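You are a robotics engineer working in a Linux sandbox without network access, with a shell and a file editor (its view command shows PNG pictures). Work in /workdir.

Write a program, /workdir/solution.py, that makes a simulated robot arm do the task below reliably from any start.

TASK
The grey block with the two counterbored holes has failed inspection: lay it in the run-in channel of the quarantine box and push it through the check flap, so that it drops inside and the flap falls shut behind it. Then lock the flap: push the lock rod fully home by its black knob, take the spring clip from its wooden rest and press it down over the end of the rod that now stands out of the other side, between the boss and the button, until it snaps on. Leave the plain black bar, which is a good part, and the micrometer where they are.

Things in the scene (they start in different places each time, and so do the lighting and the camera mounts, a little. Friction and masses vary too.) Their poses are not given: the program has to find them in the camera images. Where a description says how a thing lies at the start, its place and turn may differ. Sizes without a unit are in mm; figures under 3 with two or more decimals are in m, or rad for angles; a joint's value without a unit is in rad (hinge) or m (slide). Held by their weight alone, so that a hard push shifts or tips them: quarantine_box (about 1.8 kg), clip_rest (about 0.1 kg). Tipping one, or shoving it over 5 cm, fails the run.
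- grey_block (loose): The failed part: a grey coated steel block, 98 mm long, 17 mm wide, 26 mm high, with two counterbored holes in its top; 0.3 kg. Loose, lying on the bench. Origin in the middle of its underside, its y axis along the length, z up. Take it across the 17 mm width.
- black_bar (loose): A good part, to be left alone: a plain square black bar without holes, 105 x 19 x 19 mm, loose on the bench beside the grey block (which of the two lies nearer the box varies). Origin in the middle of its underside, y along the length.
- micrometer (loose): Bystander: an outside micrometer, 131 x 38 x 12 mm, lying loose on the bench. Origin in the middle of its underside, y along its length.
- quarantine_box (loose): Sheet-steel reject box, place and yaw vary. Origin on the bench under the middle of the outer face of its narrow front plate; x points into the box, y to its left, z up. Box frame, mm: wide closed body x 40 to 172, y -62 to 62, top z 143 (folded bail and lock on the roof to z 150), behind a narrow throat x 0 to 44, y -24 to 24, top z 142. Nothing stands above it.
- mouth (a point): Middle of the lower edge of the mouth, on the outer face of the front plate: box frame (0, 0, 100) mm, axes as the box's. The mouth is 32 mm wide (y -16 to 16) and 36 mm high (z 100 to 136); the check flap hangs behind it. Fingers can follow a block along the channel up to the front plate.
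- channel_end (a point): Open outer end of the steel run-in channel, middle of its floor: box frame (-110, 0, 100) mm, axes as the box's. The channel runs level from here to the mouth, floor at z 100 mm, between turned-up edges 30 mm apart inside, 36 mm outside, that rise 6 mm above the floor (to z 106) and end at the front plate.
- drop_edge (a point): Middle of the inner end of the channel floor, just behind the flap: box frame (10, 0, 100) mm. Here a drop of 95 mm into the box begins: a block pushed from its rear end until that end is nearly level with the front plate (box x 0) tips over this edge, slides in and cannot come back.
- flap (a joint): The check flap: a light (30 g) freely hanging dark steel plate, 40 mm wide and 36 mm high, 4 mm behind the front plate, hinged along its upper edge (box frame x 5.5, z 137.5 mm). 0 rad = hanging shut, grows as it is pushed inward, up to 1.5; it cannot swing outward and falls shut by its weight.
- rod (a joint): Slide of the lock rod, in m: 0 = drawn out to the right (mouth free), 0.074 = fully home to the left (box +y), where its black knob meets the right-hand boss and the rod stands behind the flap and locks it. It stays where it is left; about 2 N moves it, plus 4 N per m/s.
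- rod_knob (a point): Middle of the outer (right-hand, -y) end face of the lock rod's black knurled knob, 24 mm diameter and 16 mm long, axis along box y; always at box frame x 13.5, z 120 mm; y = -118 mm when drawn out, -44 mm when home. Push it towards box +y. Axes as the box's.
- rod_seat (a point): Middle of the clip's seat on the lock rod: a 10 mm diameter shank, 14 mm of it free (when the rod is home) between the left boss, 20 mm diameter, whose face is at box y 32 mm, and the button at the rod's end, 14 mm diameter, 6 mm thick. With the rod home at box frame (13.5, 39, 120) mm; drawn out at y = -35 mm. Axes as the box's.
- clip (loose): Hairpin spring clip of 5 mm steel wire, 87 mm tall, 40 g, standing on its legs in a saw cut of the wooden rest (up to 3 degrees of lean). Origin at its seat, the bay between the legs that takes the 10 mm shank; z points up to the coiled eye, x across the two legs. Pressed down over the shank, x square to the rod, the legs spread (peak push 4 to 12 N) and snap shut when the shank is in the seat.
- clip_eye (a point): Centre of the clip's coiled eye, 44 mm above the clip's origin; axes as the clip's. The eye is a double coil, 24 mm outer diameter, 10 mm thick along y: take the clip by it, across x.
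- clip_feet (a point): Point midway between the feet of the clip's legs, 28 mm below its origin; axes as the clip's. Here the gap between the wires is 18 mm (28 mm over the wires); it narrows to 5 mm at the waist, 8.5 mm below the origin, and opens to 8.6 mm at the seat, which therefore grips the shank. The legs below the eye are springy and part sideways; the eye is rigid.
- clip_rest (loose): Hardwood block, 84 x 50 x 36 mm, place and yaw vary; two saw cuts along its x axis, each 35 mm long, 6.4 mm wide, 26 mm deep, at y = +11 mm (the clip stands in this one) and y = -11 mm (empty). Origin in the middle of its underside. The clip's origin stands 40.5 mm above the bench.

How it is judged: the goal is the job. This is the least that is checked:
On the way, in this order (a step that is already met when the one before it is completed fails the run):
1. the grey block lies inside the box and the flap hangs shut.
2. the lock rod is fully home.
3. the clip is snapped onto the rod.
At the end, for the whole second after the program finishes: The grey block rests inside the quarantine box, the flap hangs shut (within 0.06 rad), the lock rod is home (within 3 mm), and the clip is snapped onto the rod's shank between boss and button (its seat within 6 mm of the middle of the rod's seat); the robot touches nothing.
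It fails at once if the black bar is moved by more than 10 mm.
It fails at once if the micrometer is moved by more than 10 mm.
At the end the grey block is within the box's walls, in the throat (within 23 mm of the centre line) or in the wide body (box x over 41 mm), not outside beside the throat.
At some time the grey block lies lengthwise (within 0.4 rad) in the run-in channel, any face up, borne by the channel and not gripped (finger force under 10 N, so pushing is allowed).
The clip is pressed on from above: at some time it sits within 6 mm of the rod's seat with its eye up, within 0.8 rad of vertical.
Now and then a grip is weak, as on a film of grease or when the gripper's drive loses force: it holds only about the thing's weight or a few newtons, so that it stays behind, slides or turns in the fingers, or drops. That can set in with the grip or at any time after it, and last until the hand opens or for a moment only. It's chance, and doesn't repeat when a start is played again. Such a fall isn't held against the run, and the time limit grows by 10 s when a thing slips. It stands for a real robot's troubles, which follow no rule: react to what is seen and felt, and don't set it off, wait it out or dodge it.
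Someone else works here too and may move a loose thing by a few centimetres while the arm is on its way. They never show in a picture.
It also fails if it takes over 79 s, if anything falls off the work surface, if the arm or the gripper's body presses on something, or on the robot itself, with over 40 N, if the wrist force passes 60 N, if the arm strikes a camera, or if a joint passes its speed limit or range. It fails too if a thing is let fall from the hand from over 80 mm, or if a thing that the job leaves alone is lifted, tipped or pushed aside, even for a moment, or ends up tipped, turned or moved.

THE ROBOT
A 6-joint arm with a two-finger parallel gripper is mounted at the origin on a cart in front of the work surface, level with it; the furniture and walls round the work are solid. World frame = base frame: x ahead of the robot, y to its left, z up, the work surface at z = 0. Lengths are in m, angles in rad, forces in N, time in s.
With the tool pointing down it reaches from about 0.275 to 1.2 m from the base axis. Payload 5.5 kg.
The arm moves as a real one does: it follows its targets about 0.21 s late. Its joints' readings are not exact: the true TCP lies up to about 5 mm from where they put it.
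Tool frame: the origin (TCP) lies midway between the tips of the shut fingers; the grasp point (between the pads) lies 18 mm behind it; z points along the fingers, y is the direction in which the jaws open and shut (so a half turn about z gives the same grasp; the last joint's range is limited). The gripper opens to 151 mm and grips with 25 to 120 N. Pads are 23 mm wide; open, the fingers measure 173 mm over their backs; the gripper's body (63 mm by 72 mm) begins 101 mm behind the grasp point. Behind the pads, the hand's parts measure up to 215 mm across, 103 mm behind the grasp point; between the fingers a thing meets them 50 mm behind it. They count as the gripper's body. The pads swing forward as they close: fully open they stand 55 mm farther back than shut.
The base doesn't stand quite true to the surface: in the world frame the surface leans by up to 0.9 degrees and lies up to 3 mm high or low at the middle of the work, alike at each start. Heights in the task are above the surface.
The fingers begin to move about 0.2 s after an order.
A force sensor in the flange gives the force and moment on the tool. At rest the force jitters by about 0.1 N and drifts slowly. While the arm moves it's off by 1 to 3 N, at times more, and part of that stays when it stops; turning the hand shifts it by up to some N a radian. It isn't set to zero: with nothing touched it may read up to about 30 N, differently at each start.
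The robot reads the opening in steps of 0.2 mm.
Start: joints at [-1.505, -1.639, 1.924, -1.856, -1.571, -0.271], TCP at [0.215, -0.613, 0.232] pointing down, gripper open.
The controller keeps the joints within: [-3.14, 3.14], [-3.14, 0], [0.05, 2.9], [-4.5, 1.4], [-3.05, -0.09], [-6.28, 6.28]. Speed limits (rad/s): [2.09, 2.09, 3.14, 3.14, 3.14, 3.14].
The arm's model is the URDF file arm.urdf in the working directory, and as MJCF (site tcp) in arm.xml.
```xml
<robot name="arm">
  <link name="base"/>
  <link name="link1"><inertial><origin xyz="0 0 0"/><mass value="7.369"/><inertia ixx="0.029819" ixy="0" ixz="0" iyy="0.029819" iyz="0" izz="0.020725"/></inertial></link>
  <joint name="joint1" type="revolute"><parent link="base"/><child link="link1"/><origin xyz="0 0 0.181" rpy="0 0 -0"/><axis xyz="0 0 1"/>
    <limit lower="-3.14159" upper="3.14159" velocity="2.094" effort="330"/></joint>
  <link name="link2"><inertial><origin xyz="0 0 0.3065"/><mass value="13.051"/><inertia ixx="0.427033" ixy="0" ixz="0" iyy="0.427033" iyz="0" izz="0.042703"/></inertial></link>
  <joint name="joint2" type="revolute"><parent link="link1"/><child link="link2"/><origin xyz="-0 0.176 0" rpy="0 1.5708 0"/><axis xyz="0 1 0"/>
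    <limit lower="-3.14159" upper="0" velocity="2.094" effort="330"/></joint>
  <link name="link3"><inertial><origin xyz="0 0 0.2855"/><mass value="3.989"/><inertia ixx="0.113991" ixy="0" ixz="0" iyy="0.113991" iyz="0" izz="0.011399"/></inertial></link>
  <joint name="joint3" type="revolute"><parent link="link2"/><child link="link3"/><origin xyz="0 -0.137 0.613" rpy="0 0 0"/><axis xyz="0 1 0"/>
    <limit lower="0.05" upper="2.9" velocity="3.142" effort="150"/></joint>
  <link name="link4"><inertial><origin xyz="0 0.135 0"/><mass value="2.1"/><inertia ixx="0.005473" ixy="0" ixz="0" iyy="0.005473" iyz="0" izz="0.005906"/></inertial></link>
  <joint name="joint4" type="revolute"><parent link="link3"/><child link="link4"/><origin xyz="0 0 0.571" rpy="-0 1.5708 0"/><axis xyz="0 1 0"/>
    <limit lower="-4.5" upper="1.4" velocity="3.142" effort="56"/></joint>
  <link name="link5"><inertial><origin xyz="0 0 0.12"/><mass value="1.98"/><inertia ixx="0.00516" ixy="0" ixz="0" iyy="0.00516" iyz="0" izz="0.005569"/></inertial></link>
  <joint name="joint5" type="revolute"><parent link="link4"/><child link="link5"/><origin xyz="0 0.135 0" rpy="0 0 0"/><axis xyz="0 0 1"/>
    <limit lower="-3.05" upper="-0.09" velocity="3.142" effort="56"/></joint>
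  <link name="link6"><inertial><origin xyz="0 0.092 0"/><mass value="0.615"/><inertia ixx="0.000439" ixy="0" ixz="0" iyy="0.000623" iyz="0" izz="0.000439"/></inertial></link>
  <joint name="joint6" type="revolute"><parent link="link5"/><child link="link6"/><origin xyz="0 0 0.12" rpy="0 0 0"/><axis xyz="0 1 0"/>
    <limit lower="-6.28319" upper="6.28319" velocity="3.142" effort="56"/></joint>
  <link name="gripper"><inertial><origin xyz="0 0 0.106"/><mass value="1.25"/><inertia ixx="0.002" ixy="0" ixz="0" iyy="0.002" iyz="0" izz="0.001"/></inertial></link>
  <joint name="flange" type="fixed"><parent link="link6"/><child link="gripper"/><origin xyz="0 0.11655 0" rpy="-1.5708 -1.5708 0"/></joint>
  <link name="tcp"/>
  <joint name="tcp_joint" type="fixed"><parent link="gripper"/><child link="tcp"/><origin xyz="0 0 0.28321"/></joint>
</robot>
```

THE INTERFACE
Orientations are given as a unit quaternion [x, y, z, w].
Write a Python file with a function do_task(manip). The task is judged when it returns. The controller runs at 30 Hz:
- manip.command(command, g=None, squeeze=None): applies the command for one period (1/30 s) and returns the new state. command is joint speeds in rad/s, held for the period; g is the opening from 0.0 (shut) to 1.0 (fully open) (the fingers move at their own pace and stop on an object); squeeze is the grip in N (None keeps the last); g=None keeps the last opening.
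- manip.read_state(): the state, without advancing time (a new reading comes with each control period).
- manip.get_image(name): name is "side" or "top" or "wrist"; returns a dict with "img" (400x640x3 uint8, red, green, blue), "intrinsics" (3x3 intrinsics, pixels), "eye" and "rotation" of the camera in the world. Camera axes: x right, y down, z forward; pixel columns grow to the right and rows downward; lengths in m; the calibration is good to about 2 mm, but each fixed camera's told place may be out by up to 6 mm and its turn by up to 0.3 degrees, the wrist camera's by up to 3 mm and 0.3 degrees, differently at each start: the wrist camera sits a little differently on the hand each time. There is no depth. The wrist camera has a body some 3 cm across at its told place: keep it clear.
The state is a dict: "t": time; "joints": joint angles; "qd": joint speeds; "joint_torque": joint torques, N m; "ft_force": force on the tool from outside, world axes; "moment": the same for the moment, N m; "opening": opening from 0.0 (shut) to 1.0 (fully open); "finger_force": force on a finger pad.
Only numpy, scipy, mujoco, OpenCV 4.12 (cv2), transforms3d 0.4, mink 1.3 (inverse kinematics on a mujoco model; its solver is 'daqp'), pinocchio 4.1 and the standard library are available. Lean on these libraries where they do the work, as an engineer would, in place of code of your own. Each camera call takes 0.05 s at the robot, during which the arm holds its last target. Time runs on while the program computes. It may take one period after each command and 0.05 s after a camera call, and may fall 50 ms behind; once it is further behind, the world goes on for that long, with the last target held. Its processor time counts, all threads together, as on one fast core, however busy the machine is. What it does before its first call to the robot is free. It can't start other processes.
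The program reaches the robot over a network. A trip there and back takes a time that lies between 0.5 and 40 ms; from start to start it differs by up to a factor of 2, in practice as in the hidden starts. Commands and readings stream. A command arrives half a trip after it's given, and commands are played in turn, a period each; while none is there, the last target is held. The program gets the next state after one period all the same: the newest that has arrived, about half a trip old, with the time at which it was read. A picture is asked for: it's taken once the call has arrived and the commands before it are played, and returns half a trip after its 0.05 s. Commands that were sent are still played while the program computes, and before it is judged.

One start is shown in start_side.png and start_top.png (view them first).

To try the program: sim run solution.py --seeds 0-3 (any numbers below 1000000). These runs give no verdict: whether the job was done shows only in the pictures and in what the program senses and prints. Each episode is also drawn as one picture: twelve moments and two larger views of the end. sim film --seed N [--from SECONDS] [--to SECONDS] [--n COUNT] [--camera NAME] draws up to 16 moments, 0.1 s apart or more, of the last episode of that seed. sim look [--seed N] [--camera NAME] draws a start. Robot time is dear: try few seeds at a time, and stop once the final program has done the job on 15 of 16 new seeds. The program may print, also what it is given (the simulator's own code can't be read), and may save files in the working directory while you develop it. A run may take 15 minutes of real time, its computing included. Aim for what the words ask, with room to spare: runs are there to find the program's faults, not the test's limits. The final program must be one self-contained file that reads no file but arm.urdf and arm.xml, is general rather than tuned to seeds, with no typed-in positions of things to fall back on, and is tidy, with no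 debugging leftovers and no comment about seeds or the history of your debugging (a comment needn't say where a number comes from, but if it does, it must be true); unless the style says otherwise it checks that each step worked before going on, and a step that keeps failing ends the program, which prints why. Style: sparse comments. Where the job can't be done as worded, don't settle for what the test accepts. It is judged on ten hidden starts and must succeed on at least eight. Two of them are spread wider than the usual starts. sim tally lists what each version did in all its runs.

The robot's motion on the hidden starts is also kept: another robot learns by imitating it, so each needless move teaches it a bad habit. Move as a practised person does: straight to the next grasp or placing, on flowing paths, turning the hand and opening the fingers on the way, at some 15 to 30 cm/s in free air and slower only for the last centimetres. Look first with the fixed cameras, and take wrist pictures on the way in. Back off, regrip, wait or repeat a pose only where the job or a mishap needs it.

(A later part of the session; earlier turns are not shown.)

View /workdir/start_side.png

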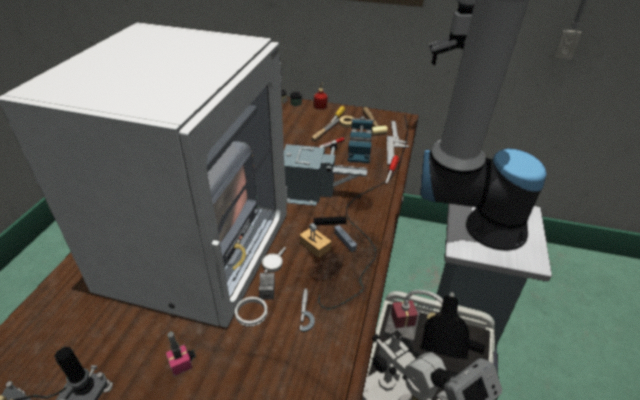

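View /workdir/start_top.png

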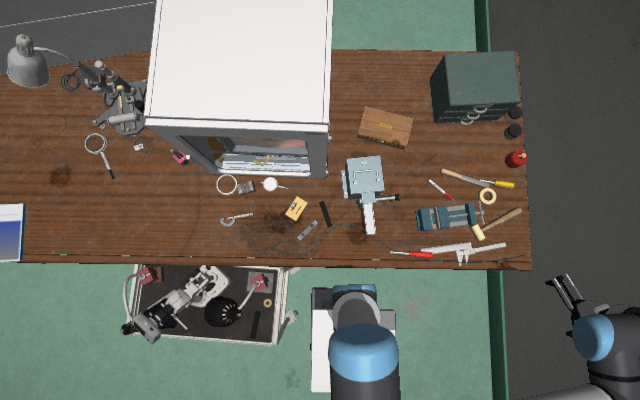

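```bash
cd /workdir && wc -l solution.py && sed -n 1,620p solution.py
```

```bash
cd /workdir && sed -n 620,1250p solution.py
```

```text
1208 solution.py
"""Post the grey block into the quarantine box, push the lock rod home and clip it."""
import itertools
from collections import deque

import cv2
import mujoco
import numpy as np
from numpy.linalg import inv, norm
from scipy.ndimage import uniform_filter1d
from scipy.spatial.transform import Rotation

cv2.setNumThreads(1)

MM = 1e-3
RATE = 30
SMOOTHING = 9                       # periods over which corners of a path are rounded
JOINT_SPEEDS = 0.8 * np.array([2.09, 2.09, 3.14, 3.14, 3.14, 3.14])
FAST, NEAR, TURN_RATE = 0.27, 0.10, 1.5
FULL_OPENING = 0.151
FLANGE_TO_TCP = 0.283
MOST_ELBOW = 2.76                   # folded further, the wrist nears the shoulder
UP = np.array([0, 0, 1])
TRIES = 4

WORK_AREA = (0.33, 0.70), (-0.24, 0.58)


class Failed(Exception):
    """The job cannot go on."""


class Mishap(Exception):
    """A step went wrong and may be tried again."""


# ---------------------------------------------------------------- geometry

def frame(xyz=(0, 0, 0), rotvec=(0, 0, 0)):
    T = np.eye(4)
    T[:3, :3] = cv2.Rodrigues(np.asarray(rotvec, float))[0]
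    T[:3, 3] = xyz
    return T


def at(x=0, y=0, z=0, yaw=0):
    """Frame from millimetres."""
    return frame(MM * np.array([x, y, z]), (0, 0, yaw))


def pointing_down(yaw, lean=0, roll=0):
    """Hand with its camera side towards yaw, leaning to that side by lean."""
    return at(yaw=yaw) @ frame(rotvec=(0, lean, 0)) @ frame(rotvec=(np.pi + roll, 0, 0))


def apply(T, points):
    return np.asarray(points) @ T[:3, :3].T + T[:3, 3]


def heading(T):
    return np.arctan2(T[1, 0], T[0, 0])


def distance(A, B):
    return norm(A[:3, 3] - B[:3, 3])


def raised(T, mm):
    return at(z=mm) @ T


def wrap(angle):
    return (angle + np.pi) % (2 * np.pi) - np.pi


def coordinates(T, near_yaw):
    """Hand pose as x, y, z, yaw, lean, roll."""
    yaw, lean, roll = Rotation.from_matrix(T[:3, :3] * (1, -1, -1)).as_euler("ZYX")
    return np.r_[T[:3, 3], near_yaw + wrap(yaw - near_yaw), lean, roll]


def hand_frame(c):
    return frame(c[:3]) @ pointing_down(*c[3:])


def line(start, T, speed):
    """Coordinates, one per period, on the straight way from start to the pose T."""
    change = coordinates(T, start[3]) - start
    duration = max(norm(change[:3]) / speed, norm(change[3:]) / TURN_RATE)
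    count = max(1, round(duration * RATE))
    return start + np.outer(np.arange(1, count + 1) / count, change)


def cuboid(x, y, z):
    return MM * np.array(list(itertools.product(x, y, z)), float)


def drum(x, y, z, radius):
    """Cylinder along y."""
    turn = np.linspace(0, 2 * np.pi, 20, endpoint=False)
    return MM * np.array([(x + radius * np.cos(a), end, z + radius * np.sin(a)) for a in turn for end in y])


def wire(a, b):
    """Piece of the clip's wire between two (x, z) points."""
    ball = np.array([d for d in itertools.product((-1, 0, 1), repeat=3) if any(d)], float)
    ball *= 2.55 / norm(ball, axis=1, keepdims=True)
    return MM * np.vstack([ball + (x, 0, z) for x, z in (a, b)])


# ---------------------------------------------------------------- shapes, as lists of convex parts

BLOCK_LENGTH, BLOCK_SECTIONS = 98, ((17, 26), (26, 17))     # width and height: upright, on its side
CHANNEL_FLOOR = 100
ROD_TRAVEL = 74
SEAT = at(13.5, 39, 120)
EYE, EYE_WIDTH = at(z=44), 24
SNAP_DEPTH = 10.5                   # from the hardest point of the push to the seat
PERCH_HEIGHT = 16                   # of a clip that stands loose on the shank, above its seat
PAD_HALF_WIDTH = 11.5

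BOX_SHELL = [cuboid((40, 172), (-62, 62), (0, 143)), cuboid((0, 44), (-24, 24), (0, 142)),
             cuboid((-110, 0), (-18, 18), (97, 106)), cuboid((48, 163), (-76, 76), (0, 3)),
             np.r_[cuboid((0,), (-3, 3), (28, 46)), cuboid((-104, -80), (-3, 3), (97,))],
             drum(13.5, (-32, 32), 120, 10), drum(5.5, (-27, 27), 137.5, 4)]
ROD = [drum(13.5, (-118, -102), 120, 12), drum(13.5, (-102, -42), 120, 6),
       drum(13.5, (-42, -28), 120, 5), drum(13.5, (-28, -22), 120, 7)]
BAR = [cuboid((-52.5, 52.5), (-9.5, 9.5), (0, 19))]
REST_TOP = [cuboid((-42.2, 42.2), (-25.2, 25.2), (36,))]

# The clip's frame is kept at its eye, where it is held and about which it can turn.
LEG = np.array([(9.5, 0), (5.2, -34), (6.8, -44), (5, -52.5), (11.5, -72)])
CLIP = [np.vstack([drum(0, (-y, y), 0, r) for y, r in ((2.5, 12), (4.3, 11.3), (5, 9.5))])]
CLIP += [wire(a * (side, 1), b * (side, 1)) for a, b in zip(LEG, LEG[1:]) for side in (1, -1)]
CLIP_TOP = CLIP[:5]
STANDING = at(0, 11, 40.5) @ EYE
LYING = frame((0, -30 * MM, 5 * MM), (np.radians(88), 0, 0))

# Rough solids to keep clear of.
BOX_SOLIDS = [cuboid((40, 172), (-62, 62), (0, 150)), cuboid((0, 44), (-32, 32), (0, 142)),
              cuboid((-110, 0), (-18, 18), (97, 106)), cuboid((0, 27), (-118, 0), (108, 132)),
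              cuboid((-30, 0), (-4, 4), (28, 97)), cuboid((-60, 0), (-4, 4), (48, 97)),
              cuboid((-100, 0), (-4, 4), (68, 97))]
REST_SOLIDS = [cuboid((-42, 42), (-25, 25), (0, 36)), cuboid((-15, 15), (-18, 18), (0, 97))]
CABINET = [cuboid((660, 1200), (105, 600), (0, 650))]


def block_shape(width, height):
    return [cuboid((-BLOCK_LENGTH / 2, BLOCK_LENGTH / 2), (-width / 2, width / 2), (0, height))]


def hand_shape(opening):
    half = opening / MM / 2
    back = 80 - np.sqrt(80 ** 2 - (half + 0.5) ** 2)
    finger = [cuboid((-11.5, 11.5), (half, half + 10.5), (-back - 45, -back)),
              np.r_[cuboid((-13, 13), (half + 3, half + 21), (-back - 42, -back - 55)),
                    cuboid((-13, 13), (5, 20), (-130,))],
              np.r_[cuboid((-24, 24), (half + 14, half + 37), (-back - 62, -back - 75)),
                    cuboid((-24, 24), (15, 37), (-160,))]]
    return [cuboid((-14, 14), (-30, 30), (-150, -125))] + [p * (1, side, 1) for side in (1, -1) for p in finger]


def hand_skin(opening):
    """Points on the outside of the hand, its camera and the wrist."""
    half = opening / MM / 2
    depth = np.r_[0:170:12, 180:460:35]
    knots = 0, 36, 42, 56, 62, 115, 119, 230, 245
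    x = np.interp(depth, knots, (11.5, 11.5, 14, 14, 24, 24, 32, 32, 52))
    y = np.interp(depth, knots, (half + 11, half + 11, half + 22, half + 22, half + 38, 42, 42, 38, 52))
    ring = np.array([p for p in itertools.product(np.linspace(-1, 1, 4), np.linspace(-1, 1, 7))
                     if 1 in np.abs(p)])
    circle = ring / norm(ring, axis=1, keepdims=True)
    skin = [np.c_[(circle if d > 240 else ring) * (a, b), np.full(len(ring), -d)] for a, b, d in zip(x, y, depth)]
    return np.r_[MM * np.vstack(skin), cuboid((71, 111), (-7, 33), (-243, -203))]


def clearance(points, solids):
    """Least distance of the points from the solids, each a pose with its cuboids."""
    least = np.inf
    for T, cuboids in solids:
        local = apply(inv(T), points).T.copy()
        for c in cuboids:
            beyond = np.maximum(c[0, :, None] - local, local - c[-1, :, None]).clip(0)
            least = min(least, np.sqrt(np.square(beyond).sum(0).min()))
    return least


# ---------------------------------------------------------------- vision

class View:
    def __init__(self, img, K, pose):
        self.img, self.K, self.pose = img, np.asarray(K), pose
        self.hidden = np.zeros(img.shape[:2], np.uint8)
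        self.hand = None

    def project(self, points):
        p = (points - self.pose[:3, 3]) @ self.pose[:3, :3] @ self.K.T
        return p[..., :2] / np.maximum(p[..., 2:], 0.02)

    def cover(self, parts, T=np.eye(4)):
        mask = np.zeros_like(self.hidden)
        for part in parts:
            cv2.fillConvexPoly(mask, cv2.convexHull(np.int32(16 * self.project(apply(T, part)))), 1, shift=4)
        return mask

    def behind(self, parts, T):
        """The same picture, less what the parts hide."""
        view = View(self.img, self.K, self.pose)
        view.hand, view.hidden = self.hand, self.hidden | self.cover(parts, T)
        return view


def sample(img, uv, outside=0):
    uv = np.float32(uv)
    return cv2.remap(img, uv[..., 0], uv[..., 1], cv2.INTER_LINEAR, borderValue=outside)


# A look maps colours to two values that are higher on a thing than on the bench: the first steps
# by about 1 in any light, the second is linear in the colour and places the edge within a pixel.

def steel(rgb):
    warmth = rgb[..., 0] - rgb[..., 2]
    return -np.clip(warmth / (rgb[..., 0] + rgb[..., 2] + 10), 0.03, 0.36) / 0.3, -warmth


def pale(rgb):
    return np.log(rgb[..., 1] + 10) / 0.7, rgb[..., 1]


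def dark(rgb):
    return -pale(rgb)[0], -rgb[..., 1]


def grey(rgb):
    return 0.6 * steel(rgb)[0] + 0.5 * pale(rgb)[0], rgb[..., 2] - 0.6 * rgb[..., 0]


def black(rgb):
    return 0.6 * steel(rgb)[0] + 0.5 * dark(rgb)[0], -rgb[..., 0]


def timber(rgb):
    return 0.5 * pale(rgb)[0] + 0.5 * np.log(np.maximum(rgb[..., 1] - rgb[..., 2], 0) + 12) / 0.6, rgb[..., 1]


def outline(view, parts, T, spacing):
    """Visible points of the parts' common outline, in their own frame, and its normals in the picture."""
    points, normals = [], []
    for part in parts:
        uv = view.project(apply(T, part))
        a = cv2.convexHull(np.float32(uv), returnPoints=False).ravel()
        b = np.r_[a[1:], a[0]]
        side = uv[b] - uv[a]
        length = np.hypot(*side.T) + 1e-9
        ends = np.cumsum(length)
        along = np.arange(spacing / 2, min(ends[-1], 2000), spacing)
        i = np.searchsorted(ends, along)
        points.append(part[b[i]] + ((ends[i] - along) / length[i])[:, None] * (part[a[i]] - part[b[i]]))
        normals.append(side[i, ::-1] * (1, -1) / length[i, None])
    points, normals = np.vstack(points), np.vstack(normals)
    if len(points):
        uv = view.project(apply(T, points))[:, None]
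        free = sample(view.cover(parts, T), uv + normals[:, None] * [[2], [3.5]], 1).max(1) == 0
        free &= sample(view.hidden, uv + normals[:, None] * [[-2], [1], [4]], 1).max(1) == 0
        points, normals = points[free], normals[free]
    return points, normals


def find_edges(view, uv, normals, reach, look):
    """Pixels from each point to the picture's edge along the normal, and whether there is one."""
    steps = np.arange(-reach - 2, reach + 3)
    across = uv[:, None] + steps[:, None] * normals[:, None]
    kind, linear = look(np.float32(sample(view.img, across)))
    drop = (kind[:, :-4] + kind[:, 1:-3] - kind[:, 3:-1] - kind[:, 4:]) / 2
    drop[sample(view.hidden, across, 1)[:, 2:-2] > 0] = 0
    best = np.argmax(drop - 0.25 * np.abs(steps[2:-2]) / reach, axis=1)
    rows = np.arange(len(uv))
    near = linear[rows[:, None], best[:, None] + np.arange(5)]
    contrast = np.maximum(near[:, :1] - near[:, 4:], 1e-3)
    offset = best - reach - 1.5 + np.clip((near[:, 1:4] - near[:, 4:]) / contrast, 0, 1).sum(1)
    return offset, (drop[rows, best] > 0.4) & (contrast[:, 0] > 4)


def spread(x, y, z, about_x, about_y, about_z):
    """Covariance of a pose in its own axes, from mm and degrees."""
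    return np.diag(np.r_[MM * np.array([x, y, z]), np.radians([about_x, about_y, about_z])] ** 2)


class Fit:
    """The pose near T, within its covariance, that best lays the parts' outline on the picture."""

    def __init__(self, view, parts, look, T, covariance, reaches=(9, 4, 3), spacing=3):
        self.pose, self.covariance, self.share, self.count = T, covariance, 0, 0
        prior, moved = inv(covariance), np.zeros(6)
        for reach in reaches:
            points, normals = outline(view, parts, T, spacing)
            if len(points) < 10:
                return
            offset, found = find_edges(view, view.project(apply(T, points)), normals, reach, look)
            to_camera = inv(view.pose) @ T
            p = apply(to_camera, points)
            J = view.K[0, 0] / p[:, 2:] * np.c_[normals, -(normals * p[:, :2]).sum(1) / p[:, 2]] @ to_camera[:3, :3]
            J = np.c_[J, np.cross(points, J)]
            step = np.zeros(6)
            for scale in reach / np.array([1, 2, 3, 4]):
                weighted = J.T * found / (1 + ((offset - J @ step) / scale) ** 2) ** 2
                information = weighted @ J + prior
                step = np.linalg.solve(information, weighted @ offset - prior @ moved)
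            T, moved = T @ frame(step[:3], step[3:]), moved + step
        self.pose, self.covariance, self.count = T, inv(information), len(points)
        self.share = np.sum(found & (np.abs(offset - J @ step) < 1.3)) / (len(points) + 4)


def search(view, parts, look, area, floor, yaws, count):
    """The poses within the area, on the given floor, whose silhouettes best match the picture."""
    cell = 3.5 * MM
    corners = np.vstack(parts)
    middle = np.r_[np.mean(area, axis=1), floor]
    level, eye = floor + corners[:, 2].mean(), view.pose[:3, 3]
    half = int(np.hypot(*corners[:, :2].T).max() / cell) + 7

    def slopes(img):
        img = cv2.GaussianBlur(img, (0, 0), 0.9)
        return np.dstack([cv2.Sobel(img, -1, 1, 0, scale=1 / 8), cv2.Sobel(img, -1, 0, 1, scale=1 / 8)])

    xs, ys = (np.arange(low - half * cell, high + (half + 1) * cell, cell) for low, high in area)
    uv = view.project(np.stack(np.meshgrid(xs, ys, [level]), -1)[:, :, 0])
    known = np.float32(cv2.dilate(sample(view.hidden, uv, 1), np.ones((5, 5))) == 0)
    slope = slopes(look(np.float32(sample(view.img, uv)))[0]) * known[..., None]
    slope /= np.maximum(norm(slope, axis=2, keepdims=True) / 0.3, 1)
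    scene = np.dstack([slope, -0.06 * known])
    scores = []
    for yaw in yaws:
        shadow = np.zeros((2 * half + 1,) * 2, np.uint8)
        for part in parts:
            ray = apply(frame(middle, (0, 0, yaw)), part) - eye
            xy = (eye + ray * (level - eye[2]) / ray[:, 2:] - middle)[:, :2] / cell + half
            cv2.fillConvexPoly(shadow, cv2.convexHull(np.int32(16 * xy)), 1, shift=4)
        rim = slopes(np.float32(shadow))
        size = norm(rim, axis=2)
        scores.append(cv2.matchTemplate(scene, np.dstack([rim, size]) / size.sum(), cv2.TM_CCORR))
    scores = np.array(scores)
    poses = []
    for _ in range(count):
        k, row, column = np.unravel_index(scores.argmax(), scores.shape)
        poses.append(frame((xs[column + half], ys[row + half], floor), (0, 0, yaws[k])))
        scores[:, max(row - 4, 0):row + 5, max(column - 4, 0):column + 5] = -np.inf
    return poses


def around(T, radius):
    return [np.clip((c - radius, c + radius), *limits) for c, limits in zip(T[:2, 3], WORK_AREA)]


class Thing:
    """Something that lies on the bench, followed from picture to picture."""

    def __init__(self, name, parts, look, yaws, good):
        self.name, self.parts, self.look, self.yaws, self.good = name, parts, look, yaws, good
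        self.pose = self.covariance = None

    def fit(self, view, T, covariance):
        grain = ((3, 2), 1.5) if view.hand is None else ((9, 4, 3), 3)
        return Fit(view, self.parts, self.look, T, covariance, *grain)

    def find(self, view, area, floor, yaws=None, count=4):
        starts = search(view, self.parts, self.look, area, floor, self.yaws if yaws is None else yaws, count)
        return max((self.fit(view, T, spread(10, 10, 2, 0.5, 0.5, 8)) for T in starts), key=lambda f: f.share)

    def spot(self, view, area=WORK_AREA, floor=0):
        """Look all over the area for a rough pose; returns whether the thing was seen."""
        fit = self.find(view, area, floor)
        if fit.share >= 0.9 * self.good:
            self.pose = frame((*fit.pose[:2, 3], floor), (0, 0, heading(fit.pose)))
            self.covariance = spread(10, 10, 3, 0.5, 0.5, 5)
        return fit.share >= 0.9 * self.good

    def follow(self, view):
        """Update from a wrist picture, also if the thing has been moved; returns whether it was seen."""
        fit = self.fit(view, self.pose, self.covariance + spread(1.5, 1.5, 0.4, 0.1, 0.1, 0.7))
        if fit.share < self.good:
            yaws = heading(self.pose) + np.arange(-4, 5) * (self.yaws[1] - self.yaws[0])
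            other = self.find(view, around(self.pose, 0.07), self.pose[2, 3], yaws, 2)
            if other.share > max(fit.share + 0.1, 0.8 * self.good) and other.count > 30:
                fit = other
        seen = fit.share > 0.7 * self.good and fit.count > 30
        if seen:
            self.pose, self.covariance = fit.pose, fit.covariance
        return seen


def refit_held(view, parts, look, in_hand, covariance, slips, spacing):
    """Where a held thing is in the hand, trying the slips if it has moved; None if it is not made out."""
    best = Fit(view, parts, look, view.hand @ in_hand, covariance, spacing=spacing)
    if best.count < 25:
        return in_hand
    for slip in slips:
        if best.share > 0.65:
            break
        fit = Fit(view, parts, look, view.hand @ slip @ in_hand, covariance, spacing=spacing)
        if fit.share > best.share + 0.15 and fit.share * fit.count > 1.2 * best.share * best.count:
            best = fit
    return inv(view.hand) @ best.pose if best.share > 0.45 else None


# ---------------------------------------------------------------- the arm

class Robot:
    def __init__(self, manip):
        self.manip = manip
        self.model = mujoco.MjModel.from_xml_path("arm.xml")
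        self.data = mujoco.MjData(self.model)
        self.state = manip.read_state()
        self.target = np.array(self.state["joints"])
        self.hand = self.kinematics(self.target)
        self.goal = coordinates(self.hand, 0)
        self.recent = deque([self.goal] * SMOOTHING, SMOOTHING)
        self.bias = np.array([self.state["ft_force"], self.state["moment"]]) @ self.hand[:3, :3]
        self.forces, self.load = deque([np.zeros(3)], 8), 0
        self.width, self.squeeze, self.firmness, self.held = FULL_OPENING, 25, 25, None
        self.told_mount, self.mount = self.find_camera_mount()

    def kinematics(self, joints):
        self.data.qpos[:] = joints
        mujoco.mj_kinematics(self.model, self.data)
        T = np.eye(4)
        T[:3, :3], T[:3, 3] = self.data.site_xmat[0].reshape(3, 3), self.data.site_xpos[0]
        return T

    def solve(self, T):
        """Joint angles for the hand pose T, or None if it is out of range."""
        joints, J = self.target.copy(), np.zeros((6, 6))
        for _ in range(25):
            now = self.kinematics(joints)
            error = np.r_[T[:3, 3] - now[:3, 3], Rotation.from_matrix(T[:3, :3] @ now[:3, :3].T).as_rotvec()]
            if norm(error) < 1e-5:
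                low, high = self.model.jnt_range.T
                return joints if np.all((joints > low + 0.03) & (joints < high - 0.03)) else None
            mujoco.mj_comPos(self.model, self.data)
            mujoco.mj_jacSite(self.model, self.data, J[:3], J[3:], 0)
            change = np.linalg.solve(J, error)
            joints += change / max(1, 2 * np.abs(change).max())
        return None

    def reaches(self, T):
        joints = self.solve(T)
        return joints is not None and joints[2] < MOST_ELBOW

    @property
    def opening(self):
        return self.state["opening"] * FULL_OPENING

    @property
    def aim(self):
        return hand_frame(self.goal)

    def picture(self, name):
        shot = self.manip.get_image(name)
        return View(shot["img"], shot["intrinsics"],
                    frame(shot["eye"], Rotation.from_quat(shot["rotation"]).as_rotvec()))

    def find_camera_mount(self):
        """The wrist camera's told and true place on the hand, from the open fingertips in its picture."""
        view = self.picture("wrist")
        told = view.pose = inv(self.hand) @ view.pose
        ends = at(z=-55)
        tips = [cuboid((-11.4, 11.4), (75.6 * side, 85.7 * side), (-60, 0)) for side in (1, -1)]
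        view.hidden[int(view.project(apply(ends, (-PAD_HALF_WIDTH * MM, 0, 0)))[1]):] = 1
        fit = Fit(view, tips, dark, ends, spread(3, 3, 3, 0.02, 0.02, 0.4), (14, 7, 3, 3), 1.5)
        if fit.share < 0.5:
            raise Failed("the fingertips are not seen by the wrist camera")
        return told, ends @ inv(fit.pose) @ told

    def look(self):
        view = self.picture("wrist")
        view.hand = view.pose @ inv(self.told_mount)
        view.pose = view.hand @ self.mount
        return view.behind(hand_shape(self.opening), view.hand)

    def step(self):
        self.recent.append(self.goal)
        joints = self.solve(hand_frame(np.mean(self.recent, axis=0)))
        if joints is None:
            raise Failed("the way leads out of the arm's range")
        speeds = (joints - self.target) * RATE
        speeds /= max(1, np.abs(speeds / JOINT_SPEEDS).max())
        self.target = self.target + speeds / RATE
        self.squeeze = min(self.firmness, self.squeeze + 5)
        self.state = self.manip.command(speeds, g=self.width / FULL_OPENING, squeeze=self.squeeze)
        self.hand = self.kinematics(self.state["joints"])
        force, moment = [self.state["ft_force"], self.state["moment"]] - self.bias @ self.hand[:3, :3].T
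        # Across the fingers the moment tells a force on their tips with far less noise.
        axis = self.hand[:3, 2]
        self.forces.append(axis * (force @ axis) + np.cross(moment, axis) / FLANGE_TO_TCP)
        self.load = norm(force)

    def halt(self):
        self.goal = coordinates(self.hand, self.goal[3])
        self.recent.extend([self.goal] * SMOOTHING)
        self.step()

    def run(self, goals, until=None):
        """Follow the goals, one per period; returns whether until() cut that short."""
        most = max(28, self.load + 5)
        for self.goal in goals:
            self.step()
            if until and until():
                self.halt()
                return True
            if self.load > most:
                self.halt()
                raise Mishap("the hand met something in its way")
            if self.held and self.opening < 4 * MM:
                self.held = None
                self.goal = np.mean(self.recent, axis=0)
                raise Mishap("it slipped out of the fingers")
        return False

    def move(self, T, speed=FAST, until=None):
        """Head for T. Returns while the arm is still under way, so that the next move blends in."""
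        return self.run(line(self.goal, T, speed), until)

    def arrive(self, within=0.5 * MM, until=None):
        def staying():
            for _ in range(RATE):
                if norm(self.hand[:3, 3] - self.goal[:3]) < within:
                    return
                yield self.goal
        return self.run(staying(), until)

    def wait(self, periods):
        self.run([self.goal] * periods)

    def resistance(self, direction):
        """A gauge of the force against the direction of travel, zeroed now."""
        zero = np.mean(self.forces, axis=0)
        return lambda: (zero - self.forces[-1]) @ direction

    def feel(self, direction, newtons):
        gauge = self.resistance(direction)
        return lambda: gauge() > newtons

    def feel_along(self, T, speed, direction, newtons):
        """Go all the way to T unless something resists; returns whether it did."""
        touch = self.feel(direction, newtons)
        return self.move(T, speed, touch) or self.arrive(until=touch)

    def set_fingers(self, mm):
        self.width, self.firmness, self.held = mm * MM, 25, None

    def release(self, mm):
        self.set_fingers(mm)
        for _ in range(RATE):
            self.wait(1)
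            if self.opening > self.width - 7 * MM and self.state["finger_force"] < 1:
                return

    def grip(self, mm, squeeze):
        """Close gently, so as not to press the thing on its support; the squeeze builds up with the lift."""
        self.set_fingers(mm + 3)
        self.wait(2)
        for _ in range(2 * RATE):
            if self.state["finger_force"] > 10 or self.opening < 0.5 * mm * MM:
                break
            self.width = max(0, self.width - 1.5 * MM)
            self.wait(1)
            if self.width == 0 and abs(self.opening / MM - mm) < 2:
                break
        if abs(self.opening / MM - mm) > 5:
            raise Mishap(f"the fingers closed to {self.opening / MM:.0f} mm, not {mm} mm")
        self.width, self.firmness, self.held = 0, squeeze, mm * MM


# ---------------------------------------------------------------- the job

def attempt(what, step, recover):
    for count in range(TRIES):
        try:
            if count:
                recover()
            return step()
        except Mishap as mishap:
            print(f"{what}: {mishap}")
    raise Failed(f"{what} went wrong {TRIES} times")


class Job:
    def __init__(self, manip):
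        self.robot = Robot(manip)
        half_turn = np.radians(np.arange(-90, 90, 7.5))
        self.section = BLOCK_SECTIONS[0]
        self.box = Thing("quarantine box", BOX_SHELL + ROD, steel, np.arange(-0.72, 0.73, 0.06), 0.7)
        self.block = Thing("grey block", block_shape(*self.section), grey, half_turn, 0.8)
        self.bar = Thing("black bar", BAR, black, half_turn, 0.7)
        self.rest = Thing("clip rest", REST_TOP, timber, half_turn, 0.65)
        self.fallen_clip = Thing("clip", [apply(LYING, p) for p in CLIP], steel, np.radians(np.arange(0, 360, 8)), 0.7)
        self.block_rear = None      # box x of the block's rear end, once it lies in the channel
        self.block_pushed = False
        self.put_back = None        # hand pose over a free spot for the block
        self.clip = None            # pose of the clip while it waits to be taken
        self.clip_in_hand = None
        self.seat_tilt = 0
        self.clip_perched = self.clip_snapped = False

    def run(self):
        self.survey()
        attempt("Posting the grey block", self.post_block, self.recover_block)
        attempt("Pushing the lock rod", self.push_rod, self.leave_knob)
        attempt("Fitting the clip", self.fit_clip, self.recover_clip)
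        print("Done: the block is in the box, the rod is home and the clip is on.")

    def survey(self):
        top = self.robot.picture("top")
        if not self.box.spot(top):
            raise Failed("the quarantine box is not seen")
        top = self.past_box(top)
        if not self.rest.spot(top):
            raise Failed("the clip rest is not seen")
        self.bar.spot(top)
        if not (self.block.spot(top) or self.spot_block_under_channel()):
            raise Failed("the grey block is not seen")
```

```text
            raise Failed("the grey block is not seen")

    def spot_block_under_channel(self):
        return self.block.spot(self.past_box(self.robot.picture("side")), around(self.box.pose @ at(-70), 0.09))

    def past_box(self, view):
        return view.behind(self.box.parts, self.box.pose)

    def against_bench(self, view):
        """The picture without the things against which a held one cannot be made out."""
        below_camera = np.minimum(CABINET[0], (9, 9, view.pose[2, 3] - 0.08))
        view = self.past_box(view).behind([below_camera], np.eye(4))
        return view if self.bar.pose is None else view.behind(BAR, self.bar.pose)

    def on_box(self, x, y, z, lean=0):
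        """Hand pose in the box's frame, its camera facing the mouth."""
        return self.box.pose @ at(x, y, z) @ pointing_down(np.pi, lean)

    # ------------------------------------------------------------ finding a way

    def solids(self):
        things = (self.box, BOX_SOLIDS), (self.bar, BAR), (self.rest, REST_SOLIDS)
        return [(np.eye(4), CABINET)] + [(thing.pose, solid) for thing, solid in things if thing.pose is not None]

    def way_clearance(self, poses, points):
        """Clearance of points on the hand as it passes through the poses, cutting corners as the arm does."""
        way = coordinates(poses[0], self.robot.goal[3])[None]
        for T in poses[1:]:
            way = np.r_[way, line(way[-1], T, 0.18)]
        way = np.pad(way, ((SMOOTHING, SMOOTHING), (0, 0)), "edge")
        way = uniform_filter1d(way, 2 * SMOOTHING - 1, axis=0, mode="nearest")
        return clearance(np.vstack([apply(hand_frame(c), points) for c in way[5::3]]), self.solids())

    def way_out(self, start, points, onward):
        """Poses that lead from start, sideways first if something is overhead, along one of onward(lifted)."""
        enough = min(12 * MM, 0.8 * clearance(apply(start, points), self.solids()))
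        slides = [(0, 0, 45)] + [(d * np.cos(a), d * np.sin(a), 25) for d in (20, 40, 65, 90)
                                 for a in heading(self.box.pose) + np.radians((180, 135, 90, 225, 270))]
        best = 0, None
        for slide in slides:
            lifted = at(*slide) @ start
            if clearance(apply(lifted, points), self.solids()) <= best[0] or not self.robot.reaches(lifted):
                continue
            for rest_of_way in onward(lifted):
                way = [lifted, *rest_of_way]
                room = self.way_clearance([start, *way], points)
                if room > enough:
                    return way
                best = max(best, (room, way), key=lambda b: b[0])
        if best[1] is None:
            raise Failed("there is no free way for the hand")
        return best[1]

    def way_up(self, start, opening, height):
        return self.way_out(start, hand_skin(opening * MM),
                            lambda lifted: [[raised(lifted, max(0, height - lifted[2, 3] / MM))]])

    def travel(self, T, speed=FAST):
        """Head for T: straight if that is clear, else round the cabinet or over the box."""
        robot = self.robot
        start, skin = robot.aim, hand_skin(max(robot.width, robot.held or 0))
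        enough = min(18 * MM, *(0.8 * clearance(apply(end, skin), self.solids()) for end in (start, T)))
        change = coordinates(T, robot.goal[3]) - robot.goal
        detours = [[at(-back, 0, up) @ hand_frame(robot.goal + share * change), T]
                   for back, up in ((30, 0), (0, 50), (65, 0), (65, 50), (110, 70)) for share in (0.5, 0.8, 0.15)]
        best = 0, None
        for way in [[T]] + detours:
            room = self.way_clearance([start, *way], skin)
            if room > best[0] and robot.reaches(way[0]):
                best = room, way
            if best[0] > enough:
                break
        if best[1] is None:
            raise Failed("there is no free way for the hand")
        for pose in best[1]:
            robot.move(pose, speed)

    def approach(self, stations, see):
        """Pass through stations(), looking at each; a station that has shifted much is taken again."""
        index, way = 0, stations()
        if distance(self.robot.aim, way[1][0]) < 45 * MM:
            index = 1
        for count in range(10):
            (self.robot.move if index and count else self.travel)(*way[index])
            seen = see(self.robot.look())
            before, way = way[index][0], stations()
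            turned = norm(Rotation.from_matrix(before[:3, :3].T @ way[index][0][:3, :3]).as_rotvec())
            if turned > 0.3:
                index = 0
            elif distance(before, way[index][0]) < (25 if index == 0 else 8) * MM:
                index += 1
            if index == len(way):
                return seen
        return False

    def close_in(self, T, speed=0.07):
        touch = self.robot.feel(-UP, 8)
        if self.robot.move(T, speed, touch) or self.robot.arrive(3 * MM, touch):
            raise Mishap("the fingers came down on something")

    def rise_and_look(self, height, opening):
        robot = self.robot
        robot.set_fingers(robot.opening / MM + 8 * (robot.state["finger_force"] > 3))
        for T in self.way_up(robot.aim, robot.width / MM, height):
            robot.move(T, 0.18)
        robot.set_fingers(opening)
        robot.arrive(5 * MM)
        return robot.look()

    # ------------------------------------------------------------ the block

    def channel_place(self, in_hand):
        """Box x at which a block held like this can be laid down, or None."""
        skin = hand_skin((self.section[0] + 14) * MM)
        for x in (-58, -70, -82, -92):
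            hand = self.box.pose @ at(x, 0, CHANNEL_FLOOR) @ inv(in_hand)
            solids = [(self.box.pose, BOX_SOLIDS[:2]), (np.eye(4), CABINET)]
            if clearance(apply(hand, skin), solids) > 7 * MM:
                return x if self.robot.reaches(self.box.pose @ at(x - 14, 0, CHANNEL_FLOOR) @ inv(in_hand)) else None
        return None

    def choose_block_grasp(self, present):
        """The plainest grasp with room for the hand, as (end, offset, lean); near the box it holds an end or leans."""
        skin = hand_skin((self.section[0] + 14) * MM)
        options = {}
        for option in itertools.product((0, np.pi), (0, 14, 28, 41, -14, -28, -41), np.radians(range(-45, 46, 15))):
            end, offset, lean = option
            yaw = heading(self.block.pose) + end + np.pi
            turning = abs(wrap(yaw - self.robot.goal[3])) + abs(wrap(yaw - heading(self.box.pose) - np.pi))
            if offset * lean >= 0:
                options[option] = 0.4 * turning + (offset / 26) ** 2 + 3 * abs(lean) - 1.5 * (option == present)
        best = np.inf, None
        for option in sorted(options, key=options.get):
            if options[option] > best[0]:
                break
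            hand = self.block_grasp(*option)
            room = clearance(apply(hand, skin), self.solids())
            cost = options[option] + 0.6 * max(0, 12 - room / MM)
            if room > 3 * MM and cost < best[0] and self.robot.reaches(at(-25) @ hand):
                if self.channel_place(inv(self.hold(*option[1:]))) is not None:
                    best = cost, option
        if best[1] is None:
            raise Failed("there is no room to grasp the grey block")
        return best[1]

    def hold(self, offset, lean):
        """Hand pose in the block's frame, high enough for the tips to clear the channel's edges."""
        return at(-offset, 0, 9 + PAD_HALF_WIDTH * abs(np.sin(lean))) @ pointing_down(np.pi, lean)

    def block_grasp(self, end, offset, lean):
        return self.block.pose @ at(yaw=end) @ self.hold(offset, lean)

    def pick_block(self):
        robot, block = self.robot, self.block
        width = self.section[0]
        option = None

        def stations():
            nonlocal option
            option = self.choose_block_grasp(option)
            grasp = self.block_grasp(*option)
            low, high = self.way_up(grasp, width + 14, 170)
            return [(high, FAST), (raised(low, 25), 0.16), (low, NEAR), (raised(grasp, 22), 0.08)]

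        def see(view):
            self.box.follow(view)
            view = self.past_box(view)
            if self.bar.pose is not None and distance(self.bar.pose, block.pose) < 0.1:
                self.bar.follow(view)
            return block.follow(view)

        entry = stations()[0][0]
        robot.set_fingers(width + 14)
        if robot.hand[2, 3] > 0.2 and distance(robot.hand, entry) > 0.3:
            over_channel = hand_frame(0.2 * robot.goal + 0.8 * coordinates(entry, robot.goal[3]))
            over_channel[:3, 3] = apply(self.box.pose, MM * np.array([-60, -10, 215]))
            self.travel(over_channel)
            see(robot.look())
        if not self.approach(stations, see):
            raise Mishap("it is not where it was last seen")
        self.close_in(self.block_grasp(*option))
        robot.grip(width, 60 + abs(option[1]) / 2)
        return inv(self.hold(*option[1:]))

    def lay_block(self, in_hand):
        robot = self.robot
        width, height = self.section
        x = self.channel_place(in_hand)

        def laid(back, z):
            return self.box.pose @ at(x - back, 0, CHANNEL_FLOOR + z) @ inv(in_hand)

        def arcs(lifted):
            first, last = coordinates(lifted, 0), coordinates(laid(14, 32), heading(lifted))

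            def apex(share, extra, upright=False):
                c = first + share * (last - first)
                c[2], c[4] = last[2] + (5 + extra) * MM, 0 if upright else c[4]
                return hand_frame(c)

            for share, extra in (0.5, 0), (0.2, 10), (0, 10), (0, 45):
                yield apex(share, extra), laid(14, 32 + extra / 2)
            yield apex(0, 10), apex(0.25, 60, True), apex(0.9, 60, True), laid(14, 60)

        def see(view):
            nonlocal in_hand, x
            self.box.follow(view.behind(self.block.parts, view.hand @ in_hand))
            slips = [frame((0, 0, 5 * MM), (0, turn, 0)) for turn in np.radians((0, 15, -15, 30, -30))]
            now = refit_held(self.against_bench(view), self.block.parts, grey, in_hand, spread(4, 0.3, 3, 0.3, 4, 0.3), slips, 3)
            if now is None or self.channel_place(now) is None:
                raise Mishap("it has turned in the fingers")
            in_hand, x = now, self.channel_place(now)

        skin = np.r_[hand_skin(width * MM),
                     apply(in_hand, cuboid(np.linspace(-49, 49, 9), (-width / 2, width / 2), (0, height)))]
        lifted, *apexes, hover = self.way_out(robot.aim, skin, arcs)
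        lift = hover[2, 3] / MM - laid(14, 0)[2, 3] / MM
        self.put_back = lifted
        robot.move(lifted, 0.15)
        for apex in apexes:
            robot.move(apex, 0.22)
        see(robot.look())
        robot.move(laid(14, lift), 0.2)
        see(robot.look())
        robot.move(laid(0, 14), NEAR)
        if not robot.move(laid(0, 4), 0.045, robot.feel(-UP, 5)):
            robot.feel_along(laid(0, -0.5), 0.01, -UP, 2.5)
        if distance(robot.hand, laid(0, 0)) > 14 * MM:
            raise Mishap("it does not go down into the channel")
        robot.release(width + 14)
        self.block_rear = x - BLOCK_LENGTH / 2

    def push_block(self):
        """Slide the open fingers off the block's rear end, shut them and push it through the flap."""
        robot = self.robot
        tip, start = CHANNEL_FLOOR + 10.5, self.block_rear - PAD_HALF_WIDTH - 13
        robot.move(self.on_box(start, 0, tip + 2), 0.15)
        robot.arrive(16 * MM)
        robot.set_fingers(0)
        robot.move(self.on_box(start + 8, 0, tip), 0.03)
        gauge, felt = robot.resistance(self.box.pose[:3, 0]), []

        def stuck():
            felt.append(gauge())
            return felt[-1] > 8 or robot.opening > 5 * MM and len(felt) > 8

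        if robot.move(self.on_box(-32, 0, tip), NEAR, stuck):
            raise Mishap("it sticks in the channel")
        if not robot.move(self.on_box(-PAD_HALF_WIDTH - 2, 0, tip), 0.05, stuck):
            robot.arrive(1.5 * MM, stuck)
        return np.percentile(felt, 80) > 0.3

    def flap_shut(self, view):
        """Whether the dark flap, and nothing else, fills the mouth."""
        def shade(points):
            uv = view.project(apply(self.box.pose, points))[None]
            free = sample(view.hidden, uv, 1)[0] == 0
            return sample(view.img, uv)[0, free, 1]

        flap = shade(cuboid((4,), np.linspace(-7, 7, 5), np.linspace(109, 121, 5)))
        plate = shade(cuboid((0,), (-21, -20, 20, 21), np.linspace(112, 132, 6)))
        return len(flap) > 8 and len(plate) > 4 and np.median(flap) < 0.93 * np.percentile(plate, 70)

    def post_block(self):
        robot = self.robot
        if self.block_rear is None:
            self.lay_block(self.pick_block())
        felt = self.push_block()
        if not felt and not self.block_pushed:
            raise Mishap("it was not felt in the channel")
        self.block_pushed = True
        robot.move(self.on_box(-34, -22, 121), 0.14)
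        robot.move(self.on_box(-26, -146, 117), 0.2)
        robot.move(self.on_box(13.5, -150, 114), 0.14)
        view = robot.look()
        self.box.follow(view)
        if felt and not self.flap_shut(view):
            raise Mishap("the flap does not hang shut")

    def recover_block(self):
        """Get the hand free and find out where the block is now."""
        robot = self.robot
        if robot.held:
            self.set_block_down()
        if self.block_pushed:
            self.rise_and_look(165, 0)
        elif self.look_for_block():
            self.block_rear = None
            return
        # Not on the bench, so still in the channel: push from behind its end.
        self.block_rear = -145
        robot.set_fingers(0)
        robot.move(self.on_box(-170, 0, 165))

    def look_for_block(self):
        robot = self.robot
        lost_at = robot.hand
        view = self.rise_and_look(min(lost_at[2, 3] / MM + 70, 200), 60)
        if self.respot_block(view, around(lost_at, 0.07)):
            return True
        for T in self.way_up(robot.aim, 60, 200):
            robot.move(T)
        robot.set_fingers(FULL_OPENING / MM)
        for y in (70, -70):
            self.travel(self.on_box(-70, y, 230))
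            robot.arrive(5 * MM)
            if self.respot_block(robot.look(), around(robot.hand, 0.2)):
                return True
        return self.block.spot(self.past_box(robot.picture("top"))) or self.spot_block_under_channel()

    def respot_block(self, view, area):
        """Search a wrist picture for the block, which may have fallen on its side."""
        self.box.follow(view)
        view = self.past_box(view)
        floor, best = self.block.pose[2, 3], (self.block.good, None, None)
        for section in BLOCK_SECTIONS:
            self.block.parts = block_shape(*section)
            fit = self.block.find(view, area, floor)
            if fit.share > best[0] and fit.count > 45 and clearance(fit.pose[None, :3, 3], self.solids()) > 0:
                best = fit.share, section, fit
        if best[1]:
            self.section, self.block.pose, self.block.covariance = best[1], best[2].pose, best[2].covariance
        self.block.parts = block_shape(*self.section)
        return best[1] is not None

    def set_block_down(self):
        robot = self.robot
        if robot.hand[2, 3] > 0.1:
            robot.move(raised(robot.aim, 30), NEAR)
        robot.move(raised(self.put_back, (robot.goal[2] - self.put_back[2, 3]) / MM), 0.15)
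        robot.arrive(5 * MM)
        robot.firmness = 25
        touch = robot.feel(-UP, 4)
        for height, speed in (100, NEAR), (26, 0.04), (7, 0.012):
            if robot.move(raised(robot.aim, min(0, height - robot.goal[2] / MM)), speed, touch):
                break
        robot.release(self.section[0] + 14)

    # ------------------------------------------------------------ the rod

    def rod_travel(self, view):
        """How far the rod is in, in mm, from its button; None if that is not seen near home."""
        home = self.box.pose @ at(y=ROD_TRAVEL)
        fit = Fit(view.behind(BOX_SHELL, self.box.pose), ROD[2:], steel, home,
                  spread(0.7, 6, 0.3, 0.05, 0.05, 0.05), spacing=1.5)
        return ROD_TRAVEL + (inv(home) @ fit.pose)[1, 3] / MM if fit.share > 0.6 else None

    def push_rod(self):
        robot = self.robot
        across = self.box.pose[:3, 1]
        robot.move(self.on_box(13.5, -134, 114), 0.07)
        jammed = robot.feel(across, 9)
        if robot.move(self.on_box(13.5, -61, 114), 0.09, jammed):
            raise Mishap("it jams")
        robot.move(self.on_box(13.5, -58.5, 114), 0.014, jammed)
        robot.feel_along(self.on_box(13.5, -48.5, 114), 0.014, across, 1.5)
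        view = robot.look()
        self.box.parts = BOX_SHELL + [apply(at(y=ROD_TRAVEL), p) for p in ROD]
        self.box.follow(view)
        travel = self.rod_travel(view)
        if travel is None or travel < ROD_TRAVEL - 2:
            raise Mishap("it is not home")
        robot.move(self.on_box(13.5, -64, 126), NEAR)
        robot.move(self.on_box(8, -66, 190), 0.2)

    def leave_knob(self):
        self.robot.move(self.on_box(13.5, -140, 114), 0.15)
        self.box.follow(self.robot.look())

    # ------------------------------------------------------------ the clip

    def see_standing_clip(self, view):
        self.rest.follow(view.behind(CLIP_TOP, self.rest.pose @ STANDING))
        self.clip = self.rest.pose @ STANDING
        for turn in (0, np.pi):
            rest = self.rest.pose @ at(yaw=turn)
            fit = Fit(view, CLIP_TOP, steel, rest @ STANDING, spread(3, 2, 0.5, 2, 3, 1.5), spacing=2)
            if fit.share > 0.55 and fit.count > 25:
                self.rest.pose, self.clip = rest, fit.pose
                return True
        return False

    def standing_grasp(self):
        """Hand pose on the eye, turned or tipped a little if the cabinet is near."""
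        skin = hand_skin(40 * MM)
        eye = frame(self.clip[:3, 3], (0, 0, heading(self.rest.pose)))

        def cost(hand):
            room = clearance(apply(hand, skin), [(np.eye(4), CABINET), (self.box.pose, BOX_SOLIDS)])
            turning = abs(wrap(heading(hand) - heading(self.box.pose) + np.pi / 2))
            return 0.5 * turning + 100 * (1 + hand[2, 2]) + 0.4 * max(0, 15 - room / MM)

        return min((eye @ pointing_down(yaw, 0, roll) @ at(z=11) for yaw in (-np.pi / 2, np.pi / 2)
                    for roll in (0, 0.13, -0.13)), key=cost)

    def pick_standing_clip(self):
        robot = self.robot
        self.clip = self.rest.pose @ STANDING
        robot.set_fingers(40)

        def stations():
            grasp = self.standing_grasp()
            return [(raised(grasp, z), speed) for z, speed in ((110, FAST), (60, 0.16), (26, NEAR))]

        if not self.approach(stations, self.see_standing_clip):
            raise Mishap("it is not seen in its rest")
        grasp = self.standing_grasp()
        self.close_in(grasp)
        robot.grip(EYE_WIDTH, 60)
        robot.move(raised(grasp, 50), 0.12)
        return inv(grasp) @ self.clip

    def lying_grasp(self):
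        """Hand pose slanting onto the eye of a fallen clip, so that it can be turned upright afterwards."""
        skin = hand_skin(36 * MM)
        for slant, side in itertools.product(np.radians((45, 35, 25, 15)), (1, -1)):
            hand = pointing_down(-side * np.pi / 2, side * slant)
            corner = hand[:3, :3] @ (side * PAD_HALF_WIDTH * MM, 0, 0)
            hand[:3, 3] = LYING[:3, 3] * (1, 1, 0) - corner + (0, 2 * MM, 0)
            hand = self.fallen_clip.pose @ hand
            if clearance(apply(hand, skin), self.solids()) > 4 * MM and self.robot.reaches(at(-15) @ hand):
                return hand
        raise Failed("there is no room to grasp the fallen clip")

    def pick_fallen_clip(self):
        robot = self.robot
        robot.set_fingers(36)

        def stations():
            grasp = self.lying_grasp()
            low, high = self.way_up(grasp, 36, 140)
            return [(high, FAST), (low, 0.14), (raised(grasp, 20), 0.07)]

        if not self.approach(stations, lambda view: self.fallen_clip.follow(self.past_box(view))):
            raise Mishap("it is not where it was last seen")
        grasp = self.lying_grasp()
        robot.move(raised(grasp, 4), 0.05)
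        robot.feel_along(raised(grasp, -6), 0.008, -UP, 2.5)
        robot.move(raised(robot.aim, 1.3), 0.02)
        robot.grip(EYE_WIDTH, 80)
        in_hand = inv(robot.aim) @ self.fallen_clip.pose @ LYING
        for T in self.way_up(robot.aim, EYE_WIDTH, 170):
            robot.move(T, 0.16)
        return in_hand

    def seat(self):
        return self.box.pose @ SEAT @ frame(rotvec=(0, -self.seat_tilt, 0))

    def seated(self, z, x=0, y=0):
        """Hand pose that holds the clip this far above its seat on the rod."""
        return self.seat() @ at(x, y, z) @ EYE @ inv(self.clip_in_hand)

    def seat_stations(self):
        """The way down to the rod, tipped about it and swung wide if the cabinet is near."""
        skin = hand_skin(40 * MM)

        def clear(*poses):
            return all(clearance(apply(T, skin), [(np.eye(4), CABINET)]) > 15 * MM for T in poses)

        while self.seat_tilt < 0.4 and not clear(self.seated(0), self.seated(60)):
            self.seat_tilt += 0.1
        ways_in = [self.seated(62, x, y) for x, y in ((0, 55), (-35, 40), (-55, 15))]
        way_in = next((T for T in ways_in if clear(T)), ways_in[-1])
        return [(way_in, FAST), (self.seated(54), 0.16), (self.seated(43), 0.06)]

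    def see_held_clip(self, view):
        seen = self.box.follow(view.behind(CLIP, view.hand @ self.clip_in_hand))
        slips = [self.clip_in_hand @ frame((0, 0, z * MM), (np.radians(turn), 0, 0)) @ inv(self.clip_in_hand)
                 for z, turn in itertools.product((0, -9, 12), (0, 12, -12))][1:]
        now = refit_held(self.against_bench(view), CLIP, steel, self.clip_in_hand, spread(0.4, 1.2, 3, 4, 4, 1.5), slips, 2)
        if now is not None:
            self.clip_in_hand = now
        return seen and now is not None

    def height_over_seat(self):
        return (self.robot.hand - self.seated(0))[:3, 3] @ self.seat()[:3, 2] / MM

    def press_clip(self):
        """Press until the push peaks and gives way, then on to the seat."""
        robot = self.robot
        robot.move(self.seated(25), 0.05)
        gauge, pushes, heights = robot.resistance(-self.seat()[:3, 2]), [], []
        for goal in line(robot.goal, self.seated(-12), 0.02):
            robot.run([goal])
            pushes.append(gauge())
            heights.append(self.height_over_seat())
            if pushes[-1] > (6 if heights[-1] > 23 else 17):
                robot.halt()
                raise Mishap("it came down beside the shank")
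            push = uniform_filter1d(np.array(pushes), 3, mode="nearest")
            peak = push.argmax()
            if heights[peak] < 20 and len(push) > peak + 2 and push[-2] < min(0.55 * push[peak], push[peak] - 1.8):
                robot.move(self.seated(heights[peak] - SNAP_DEPTH), 0.02)
                robot.arrive(1.2 * MM)
                self.clip_snapped = True
                return
            if heights[-1] < 2:
                break
        robot.halt()
        self.clip_perched = True
        raise Mishap("it did not snap on")

    def fit_clip(self):
        robot = self.robot
        if not self.clip_snapped:
            if not robot.held:
                self.fetch_clip()
            if not self.approach(self.seat_stations, self.see_held_clip):
                raise Mishap("the clip and the rod are not both seen")
            self.press_clip()
        if robot.held:
            robot.release(EYE_WIDTH + 6)
            robot.move(self.seated(20), 0.12)
            robot.set_fingers(40)
            robot.move(self.seated(60), 0.18)
            robot.arrive(6 * MM)
        if not self.clip_on_rod(robot.look()):
            raise Mishap("it is not seen on the rod")

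    def fetch_clip(self):
        in_hand = self.pick_standing_clip() if self.fallen_clip.pose is None else self.pick_fallen_clip()
        camera_on_left = (inv(in_hand) @ self.robot.mount)[1, 3] > 0
        self.clip_in_hand = in_hand @ at(yaw=np.pi * camera_on_left)

    def clip_on_rod(self, view):
        """Whether the clip is seen on its seat, about which it may have swung."""
        self.box.follow(view.behind(CLIP, self.seat() @ EYE))
        view, seat = self.past_box(view), self.box.pose @ SEAT
        upper, loose = [apply(EYE, p) for p in CLIP_TOP], spread(0.5, 2, 1.5, 4, 10, 2)
        fits = (Fit(view, upper, steel, seat @ frame(rotvec=(0, turn, 0)), loose, spacing=2)
                for turn in (0, -0.2, -0.4, -0.6, 0.2, 0.4))
        return any(fit.share > 0.5 and distance(fit.pose, seat) < 5 * MM for fit in fits)

    def recover_clip(self):
        robot = self.robot
        perched, self.clip_perched = self.clip_perched, False
        if not robot.held:
            self.look_for_clip()
        elif perched:
            self.regrip_clip()
        else:
            robot.move(raised(robot.aim, 30), 0.08)

    def regrip_clip(self):
        """The clip stands on the shank and slides in the fingers: grip afresh before it can topple, and lift it."""
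        robot = self.robot
        robot.set_fingers(EYE_WIDTH + 6)
        robot.wait(4)
        robot.width, robot.firmness = 0, 80
        robot.wait(12)
        robot.held = EYE_WIDTH * MM
        height = self.height_over_seat()
        if robot.feel_along(self.seated(height + 8), 0.025, self.seat()[:3, 2], 2.5):
            robot.move(self.seated(height), 0.025)
            robot.arrive()
            self.clip_snapped = True
            return
        self.clip_in_hand = self.clip_in_hand @ at(z=PERCH_HEIGHT - height)
        robot.move(self.seated(45), 0.08)

    def look_for_clip(self):
        robot = self.robot
        lost_at = robot.hand
        view = self.rise_and_look(max(lost_at[2, 3] / MM + 50 * self.clip_snapped, 170), 70)
        if self.clip_snapped and self.clip_on_rod(view):
            return
        self.clip_snapped, self.fallen_clip.pose = False, None
        level = pointing_down(heading(robot.aim))
        for ahead, side in (0, 0), (100, 0), (60, 70), (60, -70):
            if ahead:
                further = frame((*lost_at[:2, 3], 0.22)) @ level @ at(-ahead, side)
                further[0, 3] = min(further[0, 3], CABINET[0][0, 0] - 0.12)
                self.travel(further, 0.2)
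                robot.arrive(5 * MM)
                view = robot.look()
            if distance(robot.hand, self.rest.pose) < 0.25 and self.see_standing_clip(view):
                return
            self.box.follow(view)
            for area, floor in (around(lost_at, 0.15), 0), (around(self.rest.pose, 0.03), 36 * MM):
                if self.fallen_clip.spot(self.past_box(view), area, self.rest.pose[2, 3] + floor):
                    return
        raise Failed("the clip has fallen and is not seen")


def do_task(manip):
    try:
        Job(manip).run()
    except Failed as reason:
        print(f"Stopped: {reason}.")
```

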